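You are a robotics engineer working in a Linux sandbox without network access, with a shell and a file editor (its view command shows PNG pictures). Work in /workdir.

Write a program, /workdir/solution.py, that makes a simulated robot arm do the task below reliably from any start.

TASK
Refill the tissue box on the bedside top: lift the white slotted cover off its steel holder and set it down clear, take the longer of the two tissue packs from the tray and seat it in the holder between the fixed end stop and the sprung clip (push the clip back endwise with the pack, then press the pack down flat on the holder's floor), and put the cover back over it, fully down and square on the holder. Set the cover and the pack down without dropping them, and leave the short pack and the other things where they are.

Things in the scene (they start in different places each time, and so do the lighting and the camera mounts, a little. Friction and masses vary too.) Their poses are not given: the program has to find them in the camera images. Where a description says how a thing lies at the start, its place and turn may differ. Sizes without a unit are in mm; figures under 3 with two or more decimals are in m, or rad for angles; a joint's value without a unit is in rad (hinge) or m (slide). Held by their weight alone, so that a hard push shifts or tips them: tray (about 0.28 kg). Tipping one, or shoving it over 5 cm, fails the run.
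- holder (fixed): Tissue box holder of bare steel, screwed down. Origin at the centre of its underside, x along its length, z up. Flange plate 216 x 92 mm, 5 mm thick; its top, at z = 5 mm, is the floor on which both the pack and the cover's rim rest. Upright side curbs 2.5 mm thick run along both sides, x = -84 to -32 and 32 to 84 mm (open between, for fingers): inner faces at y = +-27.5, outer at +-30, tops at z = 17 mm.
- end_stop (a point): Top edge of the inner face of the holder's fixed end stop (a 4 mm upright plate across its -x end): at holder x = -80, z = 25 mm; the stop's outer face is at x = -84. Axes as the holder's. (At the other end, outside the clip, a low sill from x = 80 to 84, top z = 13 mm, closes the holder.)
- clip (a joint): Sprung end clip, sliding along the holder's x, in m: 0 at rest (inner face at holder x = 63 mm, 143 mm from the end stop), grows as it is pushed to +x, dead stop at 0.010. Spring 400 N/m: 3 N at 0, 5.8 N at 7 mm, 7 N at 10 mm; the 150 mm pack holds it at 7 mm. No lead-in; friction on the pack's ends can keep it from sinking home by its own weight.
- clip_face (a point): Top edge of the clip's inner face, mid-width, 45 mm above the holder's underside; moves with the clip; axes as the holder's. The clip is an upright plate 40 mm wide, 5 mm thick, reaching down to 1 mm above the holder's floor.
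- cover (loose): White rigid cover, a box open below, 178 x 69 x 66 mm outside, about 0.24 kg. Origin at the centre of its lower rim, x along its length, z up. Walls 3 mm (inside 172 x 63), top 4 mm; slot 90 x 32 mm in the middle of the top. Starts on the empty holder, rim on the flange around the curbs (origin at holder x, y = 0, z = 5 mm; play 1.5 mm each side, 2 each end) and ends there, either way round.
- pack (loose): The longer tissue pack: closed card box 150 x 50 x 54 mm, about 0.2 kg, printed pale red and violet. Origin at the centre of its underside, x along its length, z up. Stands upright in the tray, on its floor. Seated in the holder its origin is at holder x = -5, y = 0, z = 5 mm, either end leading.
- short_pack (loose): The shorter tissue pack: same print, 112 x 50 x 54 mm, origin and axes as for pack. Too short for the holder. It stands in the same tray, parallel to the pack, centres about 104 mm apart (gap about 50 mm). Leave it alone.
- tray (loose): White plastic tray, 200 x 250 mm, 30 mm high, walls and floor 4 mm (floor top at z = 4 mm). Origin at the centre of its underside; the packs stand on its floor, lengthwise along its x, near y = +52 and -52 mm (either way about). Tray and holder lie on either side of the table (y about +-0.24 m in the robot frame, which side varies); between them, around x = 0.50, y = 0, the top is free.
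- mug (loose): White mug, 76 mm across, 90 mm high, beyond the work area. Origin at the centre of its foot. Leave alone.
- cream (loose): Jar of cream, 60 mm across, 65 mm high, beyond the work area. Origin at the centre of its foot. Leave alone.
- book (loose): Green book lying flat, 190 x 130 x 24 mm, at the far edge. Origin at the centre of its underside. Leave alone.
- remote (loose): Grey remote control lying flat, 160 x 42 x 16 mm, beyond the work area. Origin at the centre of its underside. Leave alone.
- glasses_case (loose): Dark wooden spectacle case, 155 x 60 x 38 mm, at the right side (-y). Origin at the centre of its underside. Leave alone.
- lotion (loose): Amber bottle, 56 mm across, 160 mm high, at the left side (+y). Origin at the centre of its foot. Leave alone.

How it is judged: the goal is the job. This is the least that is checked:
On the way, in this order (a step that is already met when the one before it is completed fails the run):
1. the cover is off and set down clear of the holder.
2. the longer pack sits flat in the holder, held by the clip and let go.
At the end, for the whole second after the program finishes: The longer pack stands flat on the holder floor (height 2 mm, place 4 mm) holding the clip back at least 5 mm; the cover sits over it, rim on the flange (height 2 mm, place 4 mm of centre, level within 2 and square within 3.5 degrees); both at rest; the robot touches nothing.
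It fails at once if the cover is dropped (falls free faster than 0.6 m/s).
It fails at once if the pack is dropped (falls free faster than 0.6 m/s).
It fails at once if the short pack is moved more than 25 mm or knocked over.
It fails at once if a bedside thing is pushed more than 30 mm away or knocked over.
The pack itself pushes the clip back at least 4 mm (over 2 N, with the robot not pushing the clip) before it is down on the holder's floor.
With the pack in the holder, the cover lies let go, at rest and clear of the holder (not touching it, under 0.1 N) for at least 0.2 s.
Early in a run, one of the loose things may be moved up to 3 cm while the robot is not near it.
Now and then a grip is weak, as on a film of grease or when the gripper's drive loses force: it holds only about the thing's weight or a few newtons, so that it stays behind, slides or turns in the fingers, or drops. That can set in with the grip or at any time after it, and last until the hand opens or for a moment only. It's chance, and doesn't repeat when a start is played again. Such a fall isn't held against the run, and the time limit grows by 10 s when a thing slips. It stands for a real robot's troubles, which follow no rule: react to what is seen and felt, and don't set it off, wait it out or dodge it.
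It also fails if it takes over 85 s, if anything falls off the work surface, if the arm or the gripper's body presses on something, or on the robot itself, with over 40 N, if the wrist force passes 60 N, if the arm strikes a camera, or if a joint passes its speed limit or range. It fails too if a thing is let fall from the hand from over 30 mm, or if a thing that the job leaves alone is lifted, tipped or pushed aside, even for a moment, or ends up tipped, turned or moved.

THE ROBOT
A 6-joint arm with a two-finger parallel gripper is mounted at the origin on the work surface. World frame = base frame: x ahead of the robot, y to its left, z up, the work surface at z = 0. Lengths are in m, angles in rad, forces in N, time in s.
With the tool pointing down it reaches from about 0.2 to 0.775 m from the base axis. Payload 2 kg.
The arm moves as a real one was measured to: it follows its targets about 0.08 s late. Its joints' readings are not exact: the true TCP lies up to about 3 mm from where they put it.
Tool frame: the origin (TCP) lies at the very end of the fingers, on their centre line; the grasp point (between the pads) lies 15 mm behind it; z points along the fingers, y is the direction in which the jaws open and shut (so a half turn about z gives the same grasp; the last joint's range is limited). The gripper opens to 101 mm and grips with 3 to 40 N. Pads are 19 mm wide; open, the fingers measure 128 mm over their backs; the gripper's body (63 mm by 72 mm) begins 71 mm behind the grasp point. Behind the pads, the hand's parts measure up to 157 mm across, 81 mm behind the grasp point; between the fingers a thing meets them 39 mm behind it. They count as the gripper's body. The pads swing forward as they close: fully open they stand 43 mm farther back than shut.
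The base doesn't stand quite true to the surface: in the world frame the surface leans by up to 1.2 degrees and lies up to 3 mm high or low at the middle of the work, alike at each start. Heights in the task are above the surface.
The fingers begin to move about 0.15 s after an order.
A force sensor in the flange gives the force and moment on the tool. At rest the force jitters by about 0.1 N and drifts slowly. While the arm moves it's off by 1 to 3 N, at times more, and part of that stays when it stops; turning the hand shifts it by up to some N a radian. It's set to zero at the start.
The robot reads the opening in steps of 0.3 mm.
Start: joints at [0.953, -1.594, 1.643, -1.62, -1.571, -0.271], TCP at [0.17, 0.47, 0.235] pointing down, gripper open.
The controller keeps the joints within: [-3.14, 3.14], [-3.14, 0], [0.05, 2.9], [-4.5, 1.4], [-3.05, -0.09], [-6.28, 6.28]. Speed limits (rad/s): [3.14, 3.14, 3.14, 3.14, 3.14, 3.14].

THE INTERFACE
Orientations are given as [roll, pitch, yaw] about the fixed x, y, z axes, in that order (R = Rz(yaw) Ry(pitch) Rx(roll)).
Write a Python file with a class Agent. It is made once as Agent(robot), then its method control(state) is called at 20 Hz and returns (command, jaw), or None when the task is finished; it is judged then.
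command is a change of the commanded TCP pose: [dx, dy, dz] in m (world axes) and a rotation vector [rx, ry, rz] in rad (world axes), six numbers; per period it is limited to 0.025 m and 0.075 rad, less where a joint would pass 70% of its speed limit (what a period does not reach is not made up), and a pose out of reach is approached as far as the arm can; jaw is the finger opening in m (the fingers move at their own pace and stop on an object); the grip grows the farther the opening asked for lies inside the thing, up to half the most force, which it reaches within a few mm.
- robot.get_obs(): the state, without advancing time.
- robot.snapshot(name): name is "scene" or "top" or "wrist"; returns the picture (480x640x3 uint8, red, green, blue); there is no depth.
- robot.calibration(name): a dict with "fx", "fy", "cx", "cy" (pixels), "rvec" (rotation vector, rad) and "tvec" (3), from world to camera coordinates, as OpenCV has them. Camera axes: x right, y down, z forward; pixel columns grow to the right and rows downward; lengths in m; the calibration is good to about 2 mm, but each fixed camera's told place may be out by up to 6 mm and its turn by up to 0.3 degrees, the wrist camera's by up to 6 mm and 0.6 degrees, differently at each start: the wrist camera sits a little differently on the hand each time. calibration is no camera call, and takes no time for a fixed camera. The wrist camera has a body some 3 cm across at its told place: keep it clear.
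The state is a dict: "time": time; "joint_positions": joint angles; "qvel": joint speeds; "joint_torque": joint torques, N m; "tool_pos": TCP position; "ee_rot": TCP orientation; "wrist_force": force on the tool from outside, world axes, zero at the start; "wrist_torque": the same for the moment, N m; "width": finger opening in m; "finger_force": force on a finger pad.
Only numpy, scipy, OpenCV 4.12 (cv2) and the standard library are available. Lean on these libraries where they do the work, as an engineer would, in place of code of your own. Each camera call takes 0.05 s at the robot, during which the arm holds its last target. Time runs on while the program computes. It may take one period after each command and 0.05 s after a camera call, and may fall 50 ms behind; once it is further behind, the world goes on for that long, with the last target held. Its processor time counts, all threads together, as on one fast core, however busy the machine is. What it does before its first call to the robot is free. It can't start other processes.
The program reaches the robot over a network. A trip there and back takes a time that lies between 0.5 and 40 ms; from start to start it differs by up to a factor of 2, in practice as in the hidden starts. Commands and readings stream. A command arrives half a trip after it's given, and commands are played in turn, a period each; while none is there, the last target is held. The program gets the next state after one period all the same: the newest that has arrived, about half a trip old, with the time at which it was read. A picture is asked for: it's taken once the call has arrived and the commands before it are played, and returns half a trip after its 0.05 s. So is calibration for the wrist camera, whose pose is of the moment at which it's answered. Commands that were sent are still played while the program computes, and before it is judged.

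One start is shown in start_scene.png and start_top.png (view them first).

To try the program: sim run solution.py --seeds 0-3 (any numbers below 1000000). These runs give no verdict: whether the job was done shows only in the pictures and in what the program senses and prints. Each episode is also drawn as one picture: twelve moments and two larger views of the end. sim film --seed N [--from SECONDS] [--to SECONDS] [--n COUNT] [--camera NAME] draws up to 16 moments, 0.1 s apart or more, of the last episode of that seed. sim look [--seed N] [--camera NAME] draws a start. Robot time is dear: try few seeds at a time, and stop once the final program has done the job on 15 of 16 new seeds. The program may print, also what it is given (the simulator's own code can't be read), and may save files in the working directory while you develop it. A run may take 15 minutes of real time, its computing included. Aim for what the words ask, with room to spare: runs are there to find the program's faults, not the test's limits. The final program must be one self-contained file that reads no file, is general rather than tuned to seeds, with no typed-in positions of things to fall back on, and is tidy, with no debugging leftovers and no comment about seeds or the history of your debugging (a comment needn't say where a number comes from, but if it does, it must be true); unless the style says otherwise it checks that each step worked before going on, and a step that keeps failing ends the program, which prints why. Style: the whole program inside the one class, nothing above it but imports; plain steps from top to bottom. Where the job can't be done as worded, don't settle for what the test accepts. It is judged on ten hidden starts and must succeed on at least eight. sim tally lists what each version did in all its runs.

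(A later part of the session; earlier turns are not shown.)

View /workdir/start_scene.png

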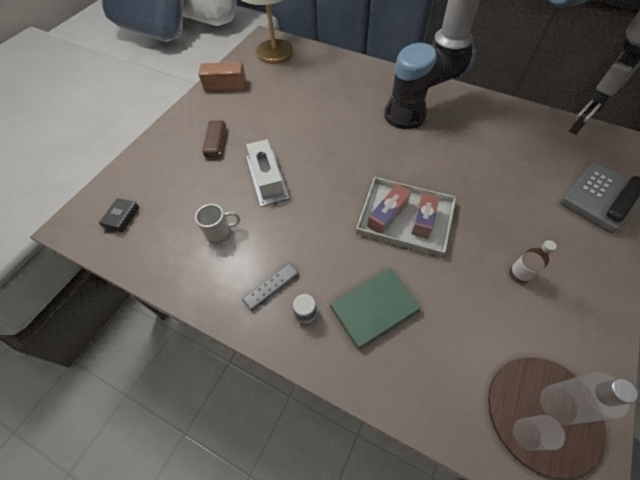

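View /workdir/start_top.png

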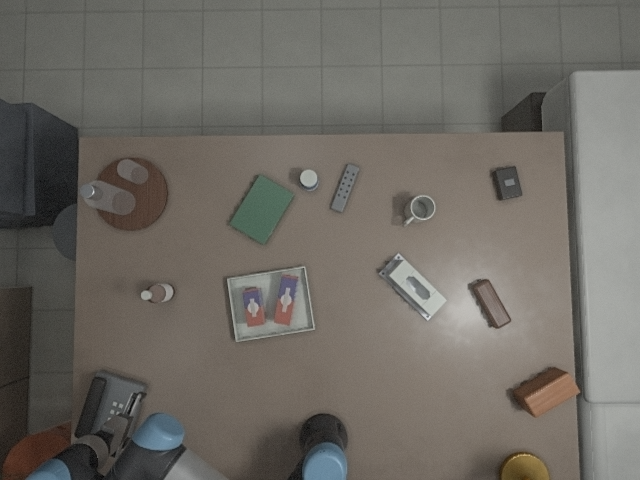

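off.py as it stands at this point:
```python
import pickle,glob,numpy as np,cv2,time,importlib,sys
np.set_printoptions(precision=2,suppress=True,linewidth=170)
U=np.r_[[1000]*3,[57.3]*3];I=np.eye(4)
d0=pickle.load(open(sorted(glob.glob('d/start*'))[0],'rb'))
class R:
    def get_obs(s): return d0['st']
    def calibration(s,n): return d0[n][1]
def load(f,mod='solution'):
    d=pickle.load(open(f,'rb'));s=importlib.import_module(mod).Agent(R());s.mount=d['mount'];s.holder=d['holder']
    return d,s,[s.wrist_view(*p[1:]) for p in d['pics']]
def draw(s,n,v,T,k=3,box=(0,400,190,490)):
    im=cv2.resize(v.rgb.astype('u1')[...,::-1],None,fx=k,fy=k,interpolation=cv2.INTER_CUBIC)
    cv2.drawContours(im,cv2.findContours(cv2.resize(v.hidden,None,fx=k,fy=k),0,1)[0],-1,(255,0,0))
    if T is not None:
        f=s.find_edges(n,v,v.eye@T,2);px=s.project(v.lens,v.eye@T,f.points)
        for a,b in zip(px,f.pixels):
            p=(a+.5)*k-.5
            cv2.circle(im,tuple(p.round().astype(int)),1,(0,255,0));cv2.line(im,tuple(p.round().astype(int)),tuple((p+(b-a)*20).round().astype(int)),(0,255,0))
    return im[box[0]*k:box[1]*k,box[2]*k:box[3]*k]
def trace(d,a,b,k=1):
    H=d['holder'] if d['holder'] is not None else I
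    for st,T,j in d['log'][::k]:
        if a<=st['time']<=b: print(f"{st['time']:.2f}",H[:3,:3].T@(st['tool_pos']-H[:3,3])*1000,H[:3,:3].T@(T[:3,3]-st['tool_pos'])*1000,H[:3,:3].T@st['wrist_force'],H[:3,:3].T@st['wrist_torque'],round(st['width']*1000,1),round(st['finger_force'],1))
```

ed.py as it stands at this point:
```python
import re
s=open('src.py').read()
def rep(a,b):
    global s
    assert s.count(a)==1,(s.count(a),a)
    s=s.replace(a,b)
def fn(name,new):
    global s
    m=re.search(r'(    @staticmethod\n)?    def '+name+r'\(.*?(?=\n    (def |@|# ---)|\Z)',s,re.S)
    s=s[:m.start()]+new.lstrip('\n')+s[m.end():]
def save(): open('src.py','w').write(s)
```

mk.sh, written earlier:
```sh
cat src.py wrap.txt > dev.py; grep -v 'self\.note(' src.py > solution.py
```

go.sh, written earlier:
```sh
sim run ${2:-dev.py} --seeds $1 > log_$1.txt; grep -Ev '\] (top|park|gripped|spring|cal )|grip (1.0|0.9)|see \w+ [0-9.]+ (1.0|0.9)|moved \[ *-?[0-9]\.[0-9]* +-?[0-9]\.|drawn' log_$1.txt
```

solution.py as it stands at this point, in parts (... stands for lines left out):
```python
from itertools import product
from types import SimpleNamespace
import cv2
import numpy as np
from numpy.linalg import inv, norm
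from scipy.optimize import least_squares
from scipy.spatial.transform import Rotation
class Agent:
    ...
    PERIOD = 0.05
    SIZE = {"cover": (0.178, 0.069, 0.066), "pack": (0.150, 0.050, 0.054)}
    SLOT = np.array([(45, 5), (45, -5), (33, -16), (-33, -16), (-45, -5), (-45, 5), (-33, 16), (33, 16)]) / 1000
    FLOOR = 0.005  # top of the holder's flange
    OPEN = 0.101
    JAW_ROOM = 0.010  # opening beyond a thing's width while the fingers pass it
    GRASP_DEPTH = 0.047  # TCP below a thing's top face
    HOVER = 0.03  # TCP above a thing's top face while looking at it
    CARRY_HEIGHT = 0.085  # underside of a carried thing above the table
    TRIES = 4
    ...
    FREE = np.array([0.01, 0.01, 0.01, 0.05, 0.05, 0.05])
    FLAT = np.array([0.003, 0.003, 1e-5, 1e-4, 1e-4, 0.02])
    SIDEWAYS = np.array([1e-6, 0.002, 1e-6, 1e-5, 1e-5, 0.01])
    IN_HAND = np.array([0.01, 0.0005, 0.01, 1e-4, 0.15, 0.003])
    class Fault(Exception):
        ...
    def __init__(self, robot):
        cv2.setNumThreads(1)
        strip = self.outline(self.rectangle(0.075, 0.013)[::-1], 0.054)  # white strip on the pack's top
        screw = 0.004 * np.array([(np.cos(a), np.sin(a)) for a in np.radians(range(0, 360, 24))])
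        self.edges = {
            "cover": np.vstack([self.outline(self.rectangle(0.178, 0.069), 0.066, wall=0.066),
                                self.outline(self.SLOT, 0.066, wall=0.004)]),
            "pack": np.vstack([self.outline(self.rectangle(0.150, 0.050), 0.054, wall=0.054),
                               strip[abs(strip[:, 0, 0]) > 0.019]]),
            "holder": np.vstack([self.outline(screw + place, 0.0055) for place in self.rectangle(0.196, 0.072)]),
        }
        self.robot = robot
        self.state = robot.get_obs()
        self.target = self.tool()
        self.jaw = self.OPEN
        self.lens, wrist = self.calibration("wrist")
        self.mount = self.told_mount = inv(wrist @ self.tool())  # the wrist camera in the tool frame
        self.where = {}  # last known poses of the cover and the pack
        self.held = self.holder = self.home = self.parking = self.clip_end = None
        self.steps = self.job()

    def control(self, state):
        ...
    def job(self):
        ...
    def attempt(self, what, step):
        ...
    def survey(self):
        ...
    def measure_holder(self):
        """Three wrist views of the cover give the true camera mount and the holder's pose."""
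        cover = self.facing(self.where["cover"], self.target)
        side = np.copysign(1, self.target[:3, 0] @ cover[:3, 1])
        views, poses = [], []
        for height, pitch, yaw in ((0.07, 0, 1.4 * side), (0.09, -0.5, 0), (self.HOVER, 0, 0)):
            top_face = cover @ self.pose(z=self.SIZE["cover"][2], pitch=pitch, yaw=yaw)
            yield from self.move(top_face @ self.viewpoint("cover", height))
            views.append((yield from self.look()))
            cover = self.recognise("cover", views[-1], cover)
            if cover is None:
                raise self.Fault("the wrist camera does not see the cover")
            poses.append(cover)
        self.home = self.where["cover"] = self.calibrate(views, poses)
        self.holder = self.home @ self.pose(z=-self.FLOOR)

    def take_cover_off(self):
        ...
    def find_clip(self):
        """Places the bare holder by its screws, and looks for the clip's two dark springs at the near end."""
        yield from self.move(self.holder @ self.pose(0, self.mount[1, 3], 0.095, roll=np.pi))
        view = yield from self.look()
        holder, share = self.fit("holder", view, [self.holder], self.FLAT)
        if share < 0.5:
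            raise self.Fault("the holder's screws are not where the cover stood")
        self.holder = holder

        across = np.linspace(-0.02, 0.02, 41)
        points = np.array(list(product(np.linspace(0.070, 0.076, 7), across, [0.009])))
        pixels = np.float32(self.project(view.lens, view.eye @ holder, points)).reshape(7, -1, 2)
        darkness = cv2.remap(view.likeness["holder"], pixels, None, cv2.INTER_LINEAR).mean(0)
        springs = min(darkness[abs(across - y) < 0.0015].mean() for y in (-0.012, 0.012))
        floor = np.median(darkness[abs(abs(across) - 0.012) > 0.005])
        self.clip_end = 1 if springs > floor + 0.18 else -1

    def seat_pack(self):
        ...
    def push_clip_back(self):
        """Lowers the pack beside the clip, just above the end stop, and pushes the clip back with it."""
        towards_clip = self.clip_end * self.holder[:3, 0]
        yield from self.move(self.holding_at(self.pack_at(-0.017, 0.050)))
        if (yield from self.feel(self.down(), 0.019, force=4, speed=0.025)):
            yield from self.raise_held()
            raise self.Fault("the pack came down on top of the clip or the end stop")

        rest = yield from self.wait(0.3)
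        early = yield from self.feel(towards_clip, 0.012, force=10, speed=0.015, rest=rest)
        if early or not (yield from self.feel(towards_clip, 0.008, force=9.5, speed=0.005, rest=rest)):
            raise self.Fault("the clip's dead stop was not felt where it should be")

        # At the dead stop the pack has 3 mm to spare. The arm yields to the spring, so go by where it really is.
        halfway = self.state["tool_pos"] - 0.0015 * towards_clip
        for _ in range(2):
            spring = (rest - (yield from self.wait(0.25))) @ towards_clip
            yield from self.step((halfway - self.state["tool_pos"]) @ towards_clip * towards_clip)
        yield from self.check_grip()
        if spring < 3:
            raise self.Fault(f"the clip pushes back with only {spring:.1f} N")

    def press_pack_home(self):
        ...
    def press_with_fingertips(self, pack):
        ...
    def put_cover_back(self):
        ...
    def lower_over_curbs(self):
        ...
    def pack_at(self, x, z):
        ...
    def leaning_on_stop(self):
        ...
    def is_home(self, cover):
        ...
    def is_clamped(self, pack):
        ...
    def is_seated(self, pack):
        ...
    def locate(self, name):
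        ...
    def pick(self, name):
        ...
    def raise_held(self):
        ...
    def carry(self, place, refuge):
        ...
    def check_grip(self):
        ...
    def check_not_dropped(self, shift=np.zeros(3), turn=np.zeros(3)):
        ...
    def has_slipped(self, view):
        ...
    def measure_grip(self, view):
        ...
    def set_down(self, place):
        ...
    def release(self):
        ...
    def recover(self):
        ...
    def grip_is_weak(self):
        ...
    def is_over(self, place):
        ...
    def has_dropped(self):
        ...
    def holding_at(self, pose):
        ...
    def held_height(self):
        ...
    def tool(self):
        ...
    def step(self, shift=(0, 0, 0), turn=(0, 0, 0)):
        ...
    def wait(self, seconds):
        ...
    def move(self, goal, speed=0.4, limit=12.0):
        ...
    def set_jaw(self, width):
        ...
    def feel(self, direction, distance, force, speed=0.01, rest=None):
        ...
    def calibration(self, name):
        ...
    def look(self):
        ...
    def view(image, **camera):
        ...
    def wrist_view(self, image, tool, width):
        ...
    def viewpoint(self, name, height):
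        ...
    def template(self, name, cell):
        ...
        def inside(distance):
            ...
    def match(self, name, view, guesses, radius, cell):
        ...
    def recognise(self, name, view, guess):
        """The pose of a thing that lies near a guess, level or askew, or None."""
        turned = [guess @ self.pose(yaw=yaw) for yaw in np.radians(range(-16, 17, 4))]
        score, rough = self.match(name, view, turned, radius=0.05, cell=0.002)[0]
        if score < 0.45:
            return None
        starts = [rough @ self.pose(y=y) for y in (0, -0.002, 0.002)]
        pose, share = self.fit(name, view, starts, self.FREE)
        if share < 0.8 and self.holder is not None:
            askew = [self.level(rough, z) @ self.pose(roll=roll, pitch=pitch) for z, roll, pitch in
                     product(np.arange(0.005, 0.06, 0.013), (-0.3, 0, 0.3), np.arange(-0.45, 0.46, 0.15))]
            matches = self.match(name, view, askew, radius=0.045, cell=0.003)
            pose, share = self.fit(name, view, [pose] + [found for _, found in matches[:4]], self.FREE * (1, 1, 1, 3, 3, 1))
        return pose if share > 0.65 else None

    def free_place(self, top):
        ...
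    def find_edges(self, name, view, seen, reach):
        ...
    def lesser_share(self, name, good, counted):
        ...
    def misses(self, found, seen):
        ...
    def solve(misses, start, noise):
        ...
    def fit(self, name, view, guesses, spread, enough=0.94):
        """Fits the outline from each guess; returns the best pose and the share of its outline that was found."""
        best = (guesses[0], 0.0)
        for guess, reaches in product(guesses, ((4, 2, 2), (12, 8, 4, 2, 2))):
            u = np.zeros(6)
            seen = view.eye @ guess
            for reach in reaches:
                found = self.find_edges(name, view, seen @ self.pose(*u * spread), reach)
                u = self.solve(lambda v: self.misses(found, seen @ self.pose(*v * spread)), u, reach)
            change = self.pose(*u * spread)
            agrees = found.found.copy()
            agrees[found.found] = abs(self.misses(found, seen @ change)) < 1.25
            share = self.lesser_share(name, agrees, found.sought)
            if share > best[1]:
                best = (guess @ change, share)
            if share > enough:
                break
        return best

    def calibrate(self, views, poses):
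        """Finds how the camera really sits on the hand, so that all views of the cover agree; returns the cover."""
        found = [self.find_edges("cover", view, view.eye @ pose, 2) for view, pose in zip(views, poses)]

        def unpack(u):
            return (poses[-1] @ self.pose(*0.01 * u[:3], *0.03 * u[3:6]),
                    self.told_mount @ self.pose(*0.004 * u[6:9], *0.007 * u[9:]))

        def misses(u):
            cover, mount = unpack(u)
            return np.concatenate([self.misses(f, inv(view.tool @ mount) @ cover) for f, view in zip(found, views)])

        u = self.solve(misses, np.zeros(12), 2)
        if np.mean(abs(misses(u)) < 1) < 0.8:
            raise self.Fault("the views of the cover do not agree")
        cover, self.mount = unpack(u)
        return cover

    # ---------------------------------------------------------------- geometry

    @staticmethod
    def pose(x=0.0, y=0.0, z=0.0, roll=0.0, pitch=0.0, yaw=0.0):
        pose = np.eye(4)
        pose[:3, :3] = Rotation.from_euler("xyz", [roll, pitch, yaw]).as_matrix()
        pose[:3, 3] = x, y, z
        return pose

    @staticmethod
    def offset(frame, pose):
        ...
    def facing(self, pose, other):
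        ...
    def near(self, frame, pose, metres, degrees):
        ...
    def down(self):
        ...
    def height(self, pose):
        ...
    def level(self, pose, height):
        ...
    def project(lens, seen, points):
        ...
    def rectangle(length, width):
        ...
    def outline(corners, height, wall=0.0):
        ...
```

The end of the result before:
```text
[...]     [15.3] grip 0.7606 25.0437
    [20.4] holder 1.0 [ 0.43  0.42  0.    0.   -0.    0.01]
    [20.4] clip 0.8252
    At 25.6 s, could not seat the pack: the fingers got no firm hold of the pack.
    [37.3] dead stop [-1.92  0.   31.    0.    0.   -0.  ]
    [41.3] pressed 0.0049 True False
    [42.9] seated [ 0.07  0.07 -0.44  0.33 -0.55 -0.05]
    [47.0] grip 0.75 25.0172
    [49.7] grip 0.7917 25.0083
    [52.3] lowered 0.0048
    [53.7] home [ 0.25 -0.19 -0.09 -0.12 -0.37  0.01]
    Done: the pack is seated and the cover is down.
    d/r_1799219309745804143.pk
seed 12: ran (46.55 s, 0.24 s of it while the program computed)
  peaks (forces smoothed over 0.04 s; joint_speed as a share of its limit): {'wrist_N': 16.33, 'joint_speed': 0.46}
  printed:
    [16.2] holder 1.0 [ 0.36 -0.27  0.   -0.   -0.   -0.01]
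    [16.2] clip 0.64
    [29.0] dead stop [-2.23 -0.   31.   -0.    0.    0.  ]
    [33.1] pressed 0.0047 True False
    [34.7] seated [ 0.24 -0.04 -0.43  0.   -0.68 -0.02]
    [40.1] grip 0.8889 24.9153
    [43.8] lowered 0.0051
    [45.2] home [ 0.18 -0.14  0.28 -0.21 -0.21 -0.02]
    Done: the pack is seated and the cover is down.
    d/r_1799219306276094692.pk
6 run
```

```bash
cd /workdir; cat > a14.py <<'E'
from off import *
ims=[]
for f in sorted(glob.glob('d/r_*'))[-12:]:
    d,s,vs=load(f)
    for x in d['fits']:
        if x[1]=='holder':
            a=draw(s,0,vs[x[0]],None,2,(50,330,235,395));cv2.putText(a,f[-7:-3],(0,20),0,.6,(0,255,0));ims.append(a)
d,s,vs=load('d/r_1799219309745804143.pk');ims.append(draw(s,'cover',vs[1],d['fits'][1][4][0],2,(50,330,235,395)))
cv2.imwrite('m.png',np.vstack([np.hstack(ims[:6]),np.hstack(ims[6:])]))
E
python3 a14.py; grep -A14 'seed 11:' log_7-12.txt
```

View /workdir/m.png

```text
seed 11: ran (55.11 s, 0.57 s of it while the program computed)
  peaks (forces smoothed over 0.04 s; joint_speed as a share of its limit): {'wrist_N': 14.62, 'joint_speed': 0.48}
  printed:
    [0.1] top cover 0.811
    [0.1] top pack 0.8928
    [0.1] park 0.0617 0.3929 0.0143 0.6981
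    [2.5] see cover 0.7788 1.0 [587.4  226.88   5.57  -0.32   0.06  37.24]
    [4.4] see cover 0.8515 0.8214 [577.24 217.89  14.6   -1.36   0.6   36.94]
    [5.5] see cover 0.6688 0.9762 [581.11 222.11   5.35  -1.85   0.04  37.33]
    At 5.5 s, could not measure the covered holder: the views of the cover do not agree.
    [7.6] see cover 0.7963 1.0 [575.4  228.35   5.2   -0.75   0.78  37.28]
    [9.4] see cover 0.8556 0.881 [580.61 222.27   3.86  -1.14   1.18  37.2 ]
    [10.5] see cover 0.7 0.9958 [580.77 222.1    4.74  -1.86   0.3   37.36]
    [10.5] cal [581.88 228.25   5.83  -1.09   0.34  37.33] [-0.39  1.07] [-1.8  -3.37 -2.73  0.11 -0.4  -0.17]
    [11.0] see cover 0.7056 0.9881 [ 0.21 -0.29  4.88 -0.25 -0.15  0.04]
```

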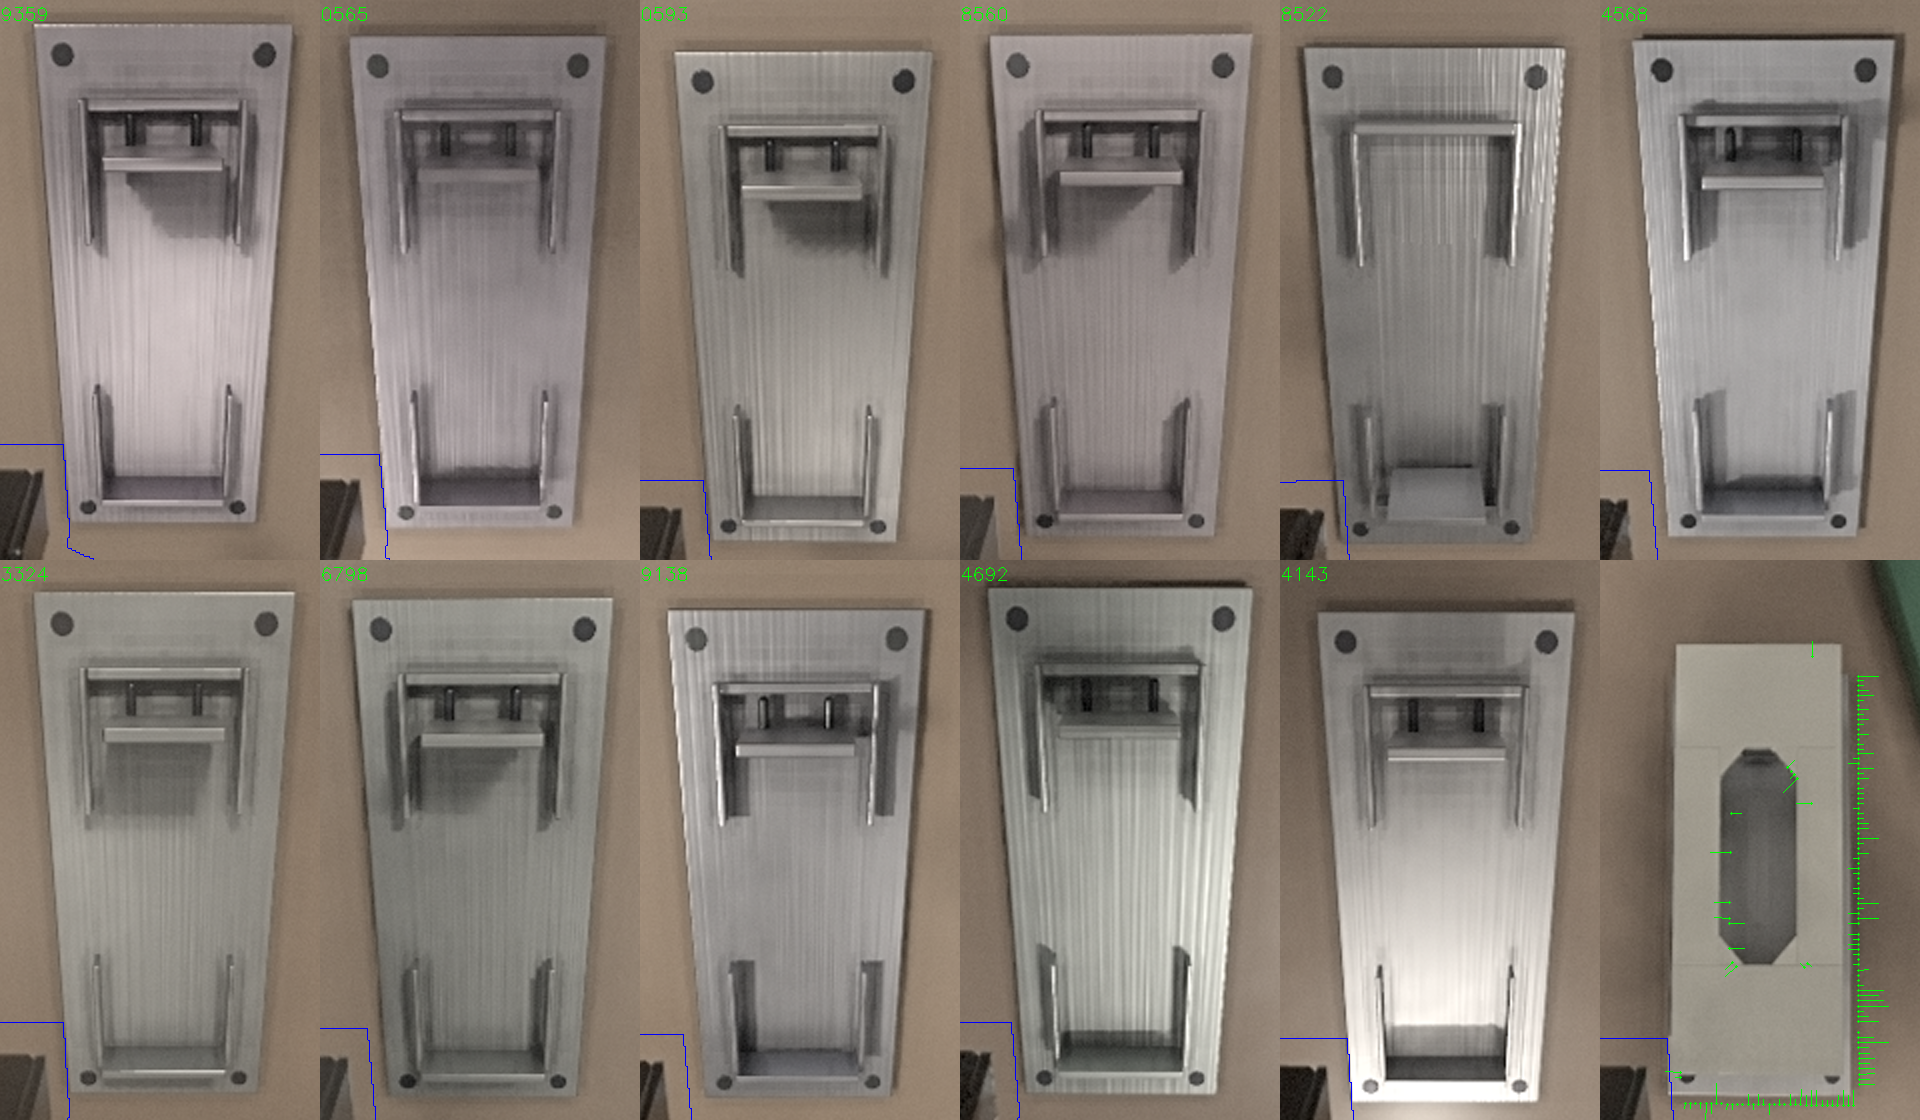

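```bash
cd /workdir; cat > e5.py <<'E'
from ed import *
rep('product(guesses, ((4, 2, 2), (12, 8, 4, 2, 2)))','product(guesses, ((4, 2, 2), (3, 2, 2), (12, 8, 4, 2, 2)))')
save()
E
python3 e5.py; sh mk.sh; cat > a15.py <<'E'
from off import *
from itertools import product
for f in sorted(glob.glob('d/r_*'))[-12:]:
    d,s,vs=load(f)
    for x in d['fits']:
        if x[1]=='holder':
            v=vs[x[0]]
            def patch(xs,ys,z):
                px=np.float32(s.project(v.lens,v.eye@s.holder,np.array(list(product(xs,ys,[z]))))).reshape(len(xs),-1,2)
                return cv2.remap(v.likeness['holder'],px,None,cv2.INTER_LINEAR)
            ac=np.linspace(-.02,.02,81);o=[]
            for x0 in (.07,.04,0,-.04):
                dk=patch(x0+np.linspace(0,.006,7),ac,.009).mean(0)
                o.append(min(dk[abs(ac-y)<.003].max() for y in(-.012,.012))-np.median(dk[abs(abs(ac)-.012)>.005]))
            print(f[-7:-3],np.array(o))
    s.mount=d['told_mount'];o=[]
    for i,n,g,sp,(T,q) in d['fits'][:3]:
        v=s.wrist_view(*d['pics'][i][1:]);T2,q2=s.fit(n,v,g,sp);o+=[q,q2,T2[2,3]*1e3]
    print('     ',np.array(o))
E
python3 a15.py
```

```text
9359 [ 0.96 -0.29  0.01  0.03]
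      [ 1.    1.    7.42  1.    1.   10.26  1.    1.    7.24]
0565 [ 0.59  0.01 -0.02  0.01]
      [0.99 0.97 0.67 1.   1.   1.33 1.   1.   0.67]
0593 [ 0.82 -0.32 -0.    0.05]
      [1.   1.   6.67 0.93 0.95 4.5  1.   1.   6.53]
8560 [ 0.81 -0.1   0.    0.03]
      [ 1.    1.   13.87  0.94  0.92 14.84  0.98  0.95 13.58]
      [ 1.    1.   11.27  1.    1.    9.78  0.95  0.95 10.7 ]
8522 [0.04 0.02 0.01 0.01]
      [ 1.    1.    9.57  1.    1.   10.06  1.    1.    9.56]
4568 [ 0.81  0.02 -0.01  0.02]
      [1.   1.   7.11 0.98 0.98 7.   1.   1.   7.27]
3324 [0.5  0.05 0.02 0.03]
      [ 1.    1.   12.93  0.94  0.94 15.31  1.    1.   12.55]
6798 [ 0.83 -0.22  0.01  0.06]
      [ 1.    1.   11.22  1.    1.   10.97  0.96  0.96 11.04]
9138 [ 0.78 -0.01 -0.    0.02]
      [1.   1.   4.89 1.   1.   3.63 1.   1.   4.67]
4692 [ 0.86 -0.    0.    0.03]
      [ 1.    1.   15.36  0.99  0.99 18.02  1.    1.   15.01]
4143 [ 0.97 -0.02  0.01  0.01]
      [ 1.    1.    5.57  0.82  0.82 14.6   0.98  0.98  5.35]
```

```bash
cd /workdir; cat > e6.py <<'E'
from ed import *
rep('starts = [rough @ self.pose(y=y) for y in (0, -0.002, 0.002)]','starts = [rough @ self.pose(x, y) for y, x in product((0, -0.002, 0.002), (0, -0.004, 0.004))]')
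rep('np.linspace(-0.02, 0.02, 41)','np.linspace(-0.02, 0.02, 81)')
rep('darkness[abs(across - y) < 0.0015].mean()','darkness[abs(across - y) < 0.003].max()')
rep('floor + 0.18','floor + 0.25')
rep('''        if (yield from self.feel(self.down(), 0.019, force=4, speed=0.025)):
            yield from self.raise_held()
            raise self.Fault("the pack came down on top of the clip or the end stop")
''','''        if (yield from self.feel(self.down(), 0.019, force=4, speed=0.025)):
            if self.held_height() > 0.040 and not self.has_slipped(before):  # only the clip stands this high
                self.clip_end *= -1
                self.held.refuge = self.leaning_on_stop()
            yield from self.raise_held()
            raise self.Fault("the pack came down on top of the clip or the end stop")
''')
rep('''        yield from self.move(self.holding_at(self.pack_at(-0.017, 0.050)))
''','''        yield from self.move(self.holding_at(self.pack_at(-0.017, 0.050)))
        yield from self.check_grip()
''')
rep(' and not self.has_slipped(before)','')
save()
E
python3 e6.py; sh mk.sh; cat > a16.py <<'E'
from off import *
d,s,vs=load('d/r_1799219309745804143.pk');s.mount=d['told_mount'];s.holder=None
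for k in (1,4):
    v=s.wrist_view(*d['pics'][k][1:]);t=time.time();print(s.offset(I,d['fits'][k][2][0])*U,s.offset(I,s.recognise('cover',v,d['fits'][k-1][4][0]))*U,time.time()-t)
E
python3 a16.py; sh go.sh 13-18
```

```text
[579.44 220.83   5.58  -0.32   0.06  37.24] [577.24 217.89  14.6   -1.36   0.6   36.94] 0.43638157844543457
[580.24 221.99   5.31  -0.75   0.78  37.28] [575.43 228.25   5.22  -0.85   0.86  37.3 ] 0.02062225341796875
seed 13: ran (46.41 s, 0.92 s of it while the program computed)
  peaks (forces smoothed over 0.04 s; joint_speed as a share of its limit): {'wrist_N': 23.29, 'joint_speed': 0.59}
  printed:
    [5.1] see cover 0.8385 0.7912 [ 401.76 -216.45   23.12   -0.24   -1.06   62.4 ]
    [15.9] holder 1.0 [-0.23 -0.3  -0.   -0.   -0.   -0.03]
    [15.9] clip 0.6613
    [28.8] dead stop [-1.79 -0.   31.    0.    0.   -0.  ]
    [29.6] grip 0.8983 21.1502
    [33.0] grip 0.8814 21.0913
    [33.0] pressed 0.0039 True False
    [34.5] seated [ 0.56 -0.12 -0.53 -0.26 -0.57  0.02]
    [43.6] lowered 0.0045
    [45.0] home [-0.39 -0.67 -0.49 -0.3   0.25 -0.03]
    Done: the pack is seated and the cover is down.
    d/r_1799219505033262754.pk
seed 14: ran (58.37 s, 1.28 s of it while the program computed)
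  peaks (forces smoothed over 0.04 s; joint_speed as a share of its limit): {'wrist_N': 12.84, 'joint_speed': 0.51}
  printed:
    At 9.4 s, could not take the cover off: the cover slid out of the fingers.
    [13.5] grip 0.8889 25.2029
    [14.8] grip 0.8108 25.1425
    [19.6] holder 1.0 [ 0.13  0.15 -0.    0.   -0.   -0.02]
    [19.6] clip 0.3708
    [32.5] dead stop [ -1.49   0.    31.     0.     0.   180.01]
    [36.8] pressed 0.0035 True False
    [38.4] seated [-0.28  0.11 -1.25  0.07  0.07  0.05]
    [42.6] grip 0.2778 28.9553
    [42.6] slip 0.8333 [-0.83  0.04 -3.04 -0.    0.07 -0.03]
    At 42.6 s, could not put the cover back: the cover slipped in the fingers.
    [43.2] grip 0.2778 28.955
    [43.2] slip 0.8333 [-0.68  0.03 -3.44 -0.   -0.15 -0.03]
    [43.2] slip 0.8333 [-0.68  0.03 -3.44 -0.   -0.15 -0.03]
    [50.5] grip 0.7222 24.8128
    [51.9] grip 0.8889 24.7435
    [55.6] lowered 0.0048
    [57.0] home [-0.39  0.28 -0.33  0.16  0.26 -0.11]
    Done: the pack is seated and the cover is down.
    d/r_1799219519876026760.pk
seed 15: ran (46.17 s, 0.8 s of it while the program computed)
  peaks (forces smoothed over 0.04 s; joint_speed as a share of its limit): {'wrist_N': 13.45, 'joint_speed': 0.41}
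  printed:
    [4.4] see cover 0.8837 0.8708 [599.24 236.35   9.07  -0.33   0.96  38.88]
    [15.7] holder 1.0 [ 0.54  0.04  0.   -0.   -0.    0.06]
    [15.7] clip 0.7065
    [28.6] dead stop [-2.06 -0.   31.   -0.    0.    0.  ]
    [32.6] pressed 0.0047 True False
    [34.2] seated [ 0.47 -0.25 -0.14  0.21 -0.95 -0.03]
    [43.4] lowered 0.0052
    [44.8] home [ 0.1  -0.1   0.07  0.01 -0.17 -0.06]
    Done: the pack is seated and the cover is down.
    d/r_1799219504388410013.pk
seed 16: ran (46.37 s, 0.27 s of it while the program computed)
  peaks (forces smoothed over 0.04 s; joint_speed as a share of its limit): {'wrist_N': 15.6, 'joint_speed': 0.52}
  printed:
    [9.8] grip 0.8333 25.0778
    [11.1] grip 0.7778 25.0855
    [15.9] holder 1.0 [ 0.44 -0.15 -0.   -0.   -0.    0.05]
    [15.9] clip 0.4013
    [24.6] grip 0.7097 22.0059
    [25.3] grip 0.7097 22.0229
    [28.8] dead stop [-2.08  0.   31.    0.    0.   -0.  ]
    [29.6] grip 0.7258 22.0533
    [33.0] grip 0.8548 22.1182
    [33.0] pressed 0.0042 True False
    [34.5] seated [-0.13  0.14 -0.54  0.09 -0.4  -0.05]
    [38.6] grip 0.8824 24.8325
    [39.9] grip 0.8235 24.8137
    [43.6] lowered 0.0048
    [45.0] home [-0.26  0.24 -0.46  0.14  0.19 -0.01]
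    Done: the pack is seated and the cover is down.
    d/r_1799219504649118279.pk
seed 17: ran (44.23 s, 0.75 s of it while the program computed)
  peaks (forces smoothed over 0.04 s; joint_speed as a share of its limit): {'wrist_N': 17.21, 'joint_speed': 0.54}
  printed:
    [15.0] holder 1.0 [ 0.29 -0.39  0.   -0.   -0.    0.04]
    [15.0] clip 0.9955
    [26.8] dead stop [-2.04 -0.   31.   -0.    0.    0.  ]
    [30.8] pressed 0.0048 True False
    [32.4] seated [ 0.94 -1.12  0.29 -0.32 -1.31  0.02]
    [41.5] lowered 0.0051
    [42.9] home [ 0.06 -0.32  0.04 -0.04 -0.11 -0.24]
    Done: the pack is seated and the cover is down.
    d/r_1799219537349896878.pk
seed 18: ran (44.94 s, 0.69 s of it while the program computed)
  peaks (forces smoothed over 0.04 s; joint_speed as a share of its limit): {'wrist_N': 24.87, 'joint_speed': 0.5}
  printed:
    [15.6] holder 1.0 [ 0.55 -0.35 -0.   -0.   -0.    0.09]
    [15.6] clip 0.7887
    [27.6] dead stop [-2.22 -0.   31.    0.    0.   -0.  ]
    [31.7] grip 0.8197 21.1255
    [31.7] pressed 0.0045 True False
    [33.3] seated [ 0.37 -0.15 -0.1   0.16 -0.93  0.04]
    [39.6] grip 0.8169 24.8512
    [42.2] lowered 0.005
    [43.6] home [ 0.1  -0.72 -0.14 -0.37 -0.13  0.04]
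    Done: the pack is seated and the cover is down.
    d/r_1799219538079640520.pk
6 run
```

```bash
cd /workdir; cat > e7.py <<'E'
from ed import *
rep('''        for height, pitch, yaw in ((0.07, 0, 1.4 * side), (0.09, -0.5, 0), (self.HOVER, 0, 0)):
            top_face = cover @ self.pose(z=self.SIZE["cover"][2], pitch=pitch, yaw=yaw)
''','''        for height, angles in ((0.07, (0, 0, 1.4 * side)), (0.08, (0.11, -0.5, 0)), (self.HOVER, (0, 0, 0))):
            top_face = cover @ self.pose(0, 0, self.SIZE["cover"][2], *angles)
''')
rep('''        return pose if share > 0.65 else None''','''        # Glare may hide one end of the cover; the pack must show both, or it could be the short one.
        return pose if share > (0.52 if name == "cover" else 0.65) else None''')
fn('calibrate','''
    def calibrate(self, views, poses):
        """Finds how the camera really sits on the hand, so that all views of the cover agree; returns the cover."""

        def unpack(u):
            cover = poses[-1] @ self.pose(*0.01 * u[:3], *0.03 * u[3:6])
            mount = self.told_mount @ self.pose(*0.004 * u[6:9], *0.007 * u[9:])
            return cover, mount, [inv(view.tool @ mount) @ cover for view in views]

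        def misses(u):
            return np.concatenate([self.misses(*pair) for pair in zip(found, unpack(u)[2])])

        unknowns = np.zeros(12)
        seen = [view.eye @ pose for view, pose in zip(views, poses)]
        for reach in (2, 3, 2):
            found = [self.find_edges("cover", *pair, reach) for pair in zip(views, seen)]
            unknowns = self.solve(misses, unknowns, reach)
            cover, mount, seen = unpack(unknowns)
        self.note("agree", np.mean(abs(misses(unknowns)) < 1))
        if np.mean(abs(misses(unknowns)) < 1) < 0.8:
            raise self.Fault("the views of the cover do not agree")
        self.mount = mount
        return cover
''')
save()
E
python3 e7.py; sh mk.sh; cat > inj.txt <<'E'
def _carry(s,place,refuge):
    key='pack' if s.held.name=='pack' else ('back' if place is s.home else 'off')
    if PLAN.get(key):
        f,err=PLAN[key].pop(0);name=s.held.name
        goal=s.holding_at(s.level(place,s.CARRY_HEIGHT)@s.pose(yaw=.12));goal[:3,3]=s.target[:3,3]*(1-f)+f*goal[:3,3]
        yield from s.move(goal)
        yield from s.feel(s.down(),.09,force=3,speed=.02)
        yield from s.release()
        s.where[name]=s.level(s.where[name],.005)@s.pose(0,err,0,yaw=err*8)
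        raise s.Fault('INJECTED')
    yield from Base.carry(s,place,refuge)
Agent.carry=_carry
E
(cat dev.py inj.txt; echo "PLAN={'pack':[(.55,.09)],'back':[(.95,0)]}") > inj1.py; (cat dev.py inj.txt; echo "PLAN={'off':[(.06,0)],'pack':[(.98,0)]}") > inj2.py
sh go.sh 11 inj1.py; sh go.sh 13 inj2.py
```

```text
seed 11: ran (63.71 s, 1.64 s of it while the program computed)
  peaks (forces smoothed over 0.04 s; joint_speed as a share of its limit): {'wrist_N': 19.81, 'joint_speed': 0.42}
  printed:
    [4.3] see cover 0.8197 0.8901 [581.21 224.08   1.64  -0.59   0.33  37.03]
    [5.9] agree 0.9893
    [10.7] grip 0.7606 25.5074
    [15.8] holder 1.0 [ 0.19  0.03  0.   -0.    0.    0.06]
    [15.8] clip 0.8906
    At 28.4 s, could not seat the pack: INJECTED.
    [30.1] see pack 0.4526 0.0978 [-176.8  -135.84    6.98    0.22   -0.82   62.45]
    [31.8] wide 0.7832
    [33.0] moved [ -0.87 -10.33 -15.85   0.22  -1.1   -1.38]
    [42.3] dead stop [-1.82 -0.   31.    0.    0.   -0.  ]
    [46.2] pressed 0.0056 True False
    [47.8] seated [ 0.26 -0.01 -0.29  0.54 -0.62  0.  ]
    [51.9] grip 0.8169 24.9571
    At 55.4 s, could not put the cover back: INJECTED.
    [57.4] wide 0.4526
    At 57.4 s, could not put the cover back: the cover cannot be found the right way up.
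    [59.8] wide 0.4526
    At 59.8 s, could not put the cover back: the cover cannot be found the right way up.
    [62.1] wide 0.4527
    At 62.1 s, could not put the cover back: the cover cannot be found the right way up.
    Gave up: could not put the cover back: the cover cannot be found the right way up.
    d/r_1799219719278031743.pk
1 run
seed 13: ran (62.31 s, 6.47 s of it while the program computed)
  peaks (forces smoothed over 0.04 s; joint_speed as a share of its limit): {'wrist_N': 21.7, 'joint_speed': 0.59}
  printed:
    [6.2] agree 0.9988
    At 13.0 s, could not take the cover off: INJECTED.
    [14.0] moved [10.23  2.87  7.94 -4.39  3.28 -8.5 ]
    [23.1] holder 1.0 [ 0.06 -0.26 -0.   -0.   -0.   -0.02]
    [23.1] clip 0.678
    At 34.6 s, could not seat the pack: INJECTED.
    [35.7] see pack 0.483 0.0632 [ 47.3   -5.49  40.25 -18.8  -18.5   -8.36]
    [37.5] wide 0.7872
    [38.8] see pack 0.7738 0.6636 [ 8.13 52.46  6.07 11.21  3.14 54.39]
    At 42.6 s, could not seat the pack: the fingers got no firm hold of the pack.
    [44.2] see pack 0.7801 0.6455 [11.37 49.15  5.4   8.82  3.68 54.17]
    [46.1] wide 0.802
    [47.1] see pack 0.7835 0.5435 [17.33 55.11 16.72  5.28 -1.47 54.82]
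    [49.0] wide 0.8028
    [50.1] see pack 0.7836 0.538 [17.11 54.91 16.31  5.44 -2.01 54.87]
    [52.0] wide 0.8028
    [53.1] see pack 0.7836 0.5652 [17.55 56.09 18.18  5.55 -0.49 54.65]
    [55.0] wide 0.8031
    At 55.0 s, could not seat the pack: the pack cannot be found the right way up.
    [56.4] see pack 0.7801 0.6545 [11.34 49.08  5.42  8.76  3.78 54.15]
    At 60.1 s, could not seat the pack: the fingers got no firm hold of the pack.
    Gave up: could not seat the pack: the fingers got no firm hold of the pack.
    d/r_1799219772054988042.pk
1 run
```

```bash
cd /workdir; cat > a17.py <<'E'
from off import *
rows=[]
for f,ts in(('d/r_1799219719278031743.pk',(55.6,56.4,57.4)),('d/r_1799219772054988042.pk',(35.7,38.8,42.3))):
    d,s,vs=load(f);rows.append(np.hstack([d['pics'][np.argmin([abs(p[0]-t) for p in d['pics']])][1][...,::-1] for t in ts]))
cv2.imwrite('m.png',np.vstack(rows));trace(d,31.5,34.6,2);trace(d,41.2,42.6,2)
E
python3 a17.py
```

View /workdir/m.png

```text
31.57 [-9.36  3.5  91.94] [-0.02 -0.15  0.18] [ 0.27 -0.05 -2.17] [-0.    0.01  0.01] 49.7 21.6
31.68 [-9.35  3.49 91.96] [-0.02 -0.13  0.16] [ 0.87 -0.32 -1.92] [ 0.   -0.02  0.01] 49.7 21.6
31.77 [-9.36  3.42 91.5 ] [-0.02 -0.06 -1.38] [ 0.76 -0.62 -1.95] [0.01 0.01 0.03] 49.7 21.6
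31.88 [-9.33  3.46 89.66] [-0.04 -0.11 -1.54] [ 0.12 -0.14 -1.54] [-0.    0.02  0.02] 49.7 21.6
31.98 [-9.33  3.48 87.65] [-0.04 -0.13 -1.53] [ 0.64 -0.6  -1.46] [-0.01 -0.    0.03] 49.7 21.6
32.08 [-9.33  3.48 85.64] [-0.05 -0.13 -1.52] [ 0.51 -0.7  -1.96] [-0.    0.02  0.01] 49.7 21.6
32.17 [-9.33  3.48 83.64] [-0.04 -0.13 -1.52] [ 0.65 -0.56 -1.72] [0.01 0.02 0.02] 49.7 21.6
32.27 [-9.33  3.49 81.64] [-0.05 -0.14 -1.52] [ 0.75 -0.78 -1.07] [-0.01  0.02  0.02] 49.7 21.6
32.38 [-9.32  3.49 79.64] [-0.05 -0.13 -1.52] [ 0.7  -0.6  -1.75] [0.   0.01 0.01] 49.7 21.6
32.48 [-9.33  3.49 77.64] [-0.04 -0.13 -1.52] [ 0.44 -0.49 -1.9 ] [0.01 0.02 0.01] 49.7 21.6
32.58 [-9.32  3.49 75.65] [-0.05 -0.13 -1.53] [ 0.47 -0.34 -1.18] [-0.01 -0.01  0.02] 49.7 21.6
32.67 [-9.32  3.49 73.64] [-0.05 -0.14 -1.52] [ 0.59 -0.39 -1.51] [-0.   -0.    0.02] 49.7 21.6
32.77 [-9.32  3.49 71.64] [-0.05 -0.14 -1.52] [ 0.41 -0.35 -1.37] [0.01 0.01 0.  ] 49.7 21.6
32.88 [-9.32  3.49 69.64] [-0.05 -0.14 -1.52] [ 0.6  -0.61 -1.08] [-0.    0.02  0.01] 49.7 21.6
32.98 [-9.33  3.49 67.64] [-0.04 -0.13 -1.52] [ 0.48 -0.01 -1.46] [0.01 0.   0.04] 49.7 21.6
33.08 [-9.33  3.49 65.64] [-0.04 -0.14 -1.52] [ 0.83 -0.14 -1.04] [0.01 0.03 0.01] 49.7 21.6
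33.17 [-9.33  3.49 63.64] [-0.05 -0.14 -1.52] [ 1.18 -0.43 -2.05] [0.   0.01 0.03] 49.7 21.6
33.27 [-9.33  3.49 61.65] [-0.04 -0.14 -1.53] [ 0.54 -0.1  -1.38] [-0.    0.02  0.01] 49.7 21.6
33.38 [-9.32  3.49 59.64] [-0.05 -0.14 -1.52] [ 0.11 -0.72 -1.81] [-0.   -0.    0.01] 49.7 21.6
33.48 [-9.33  3.49 57.64] [-0.04 -0.14 -1.52] [ 0.35 -0.18 -1.54] [-0. -0. -0.] 49.7 21.6
33.58 [-9.32  3.49 55.65] [-0.05 -0.13 -1.53] [-0.01 -0.27 -1.73] [-0.01 -0.01  0.01] 49.7 21.6
33.67 [-9.33  3.49 53.65] [-0.05 -0.14 -1.53] [ 0.67 -0.47 -2.23] [0.01 0.   0.01] 49.7 21.6
33.77 [-9.32  3.49 51.65] [-0.05 -0.14 -1.53] [ 0.6  -0.52 -1.28] [-0.01  0.02  0.01] 49.7 21.6
33.88 [-9.39  3.27 49.96] [0.02 0.08 0.71] [-0.22 -0.37  3.65] [-0.01 -0.09  0.01] 49.7 22.1
33.98 [-9.34  3.39 50.45] [-0.04 -0.04  0.23] [ 0.54 -0.15 -1.45] [-0.01  0.01  0.01] 49.7 21.6
34.08 [-9.36  3.39 50.61] [-0.01 -0.04  0.07] [ 0.91 -0.24  0.26] [ 0.01 -0.03  0.01] 53.7 0.0
34.17 [-9.35  3.4  50.71] [-0.02 -0.05  1.56] [ 0.88 -0.23 -0.16] [ 0.02 -0.01 -0.01] 59.9 0.0
34.27 [-9.27  3.63 54.14] [-0.1  -0.29  8.84] [ 0.32 -0.3  -1.04] [ 0.01 -0.02  0.02] 59.9 0.0
34.38 [-9.29  3.63 65.63] [-0.09 -0.29 13.54] [ 0.33 -1.14 -0.69] [-0.13 -0.01  0.02] 59.9 0.0
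34.48 [-9.38  3.35 81.85] [-0.   -0.01 13.52] [0.36 0.05 0.12] [-0.   -0.04  0.01] 59.9 0.0
34.58 [-9.44  3.14 97.18] [0.06 0.2  8.9 ] [ 1.03 -1.2   0.26] [ 0.   -0.03  0.01] 59.9 0.0
41.27 [11.04 51.38 21.14] [-0.25  0.1  -1.29] [-0.26 -1.72  0.69] [-0.13 -0.34  0.03] 59.9 0.0
41.37 [10.75 51.49 19.6 ] [-0.25  0.1  -1.29] [-0.55 -2.12  0.7 ] [-0.13 -0.32  0.02] 59.9 0.0
41.47 [10.45 51.6  18.06] [-0.25  0.1  -1.29] [ 0.16 -2.2   0.55] [-0.13 -0.33  0.03] 59.9 0.0
41.57 [10.15 51.71 16.52] [-0.25  0.09 -1.28] [-0.71 -1.74  0.75] [-0.14 -0.33  0.02] 59.9 0.0
41.67 [ 9.85 51.82 14.98] [-0.25  0.09 -1.28] [-0.2  -1.79  0.75] [-0.14 -0.33  0.04] 59.9 0.0
41.77 [ 9.56 51.94 13.46] [-0.11  0.03 -0.54] [-0.16 -1.9   0.19] [-0.13 -0.33  0.04] 59.9 0.0
41.87 [ 9.48 51.95 12.96] [-0.03  0.02 -0.04] [ 0.44 -1.65  1.91] [-0.03 -0.42  0.03] 59.9 0.7
41.97 [ 9.47 51.93 12.96] [-0.02  0.04 -0.04] [ 0.34 -1.32  1.72] [-0.   -0.42  0.03] 59.9 0.7
42.07 [ 9.79 51.52 13.12] [-0.34  0.45 -0.2 ] [12.87 -5.54 14.81] [-1.17 -4.18  0.12] 56.5 7.1
42.17 [10.59 50.87 13.53] [-1.13  1.1  -0.61] [12.51 -2.74 14.4 ] [-0.49 -3.87  0.07] 54.5 17.9
42.27 [10.59 50.87 13.54] [-1.14  1.1  -0.61] [12.32 -3.03 13.98] [-0.52 -3.84  0.08] 54.5 17.9
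42.42 [10.6  50.87 13.54] [-1.14  1.1  -0.62] [12.19 -3.09 14.35] [-0.53 -3.82  0.08] 54.5 17.9
42.52 [10.6  50.87 13.54] [-1.14  1.1  -0.61] [12.1  -2.98 14.32] [-0.53 -3.83  0.07] 54.5 17.9
```

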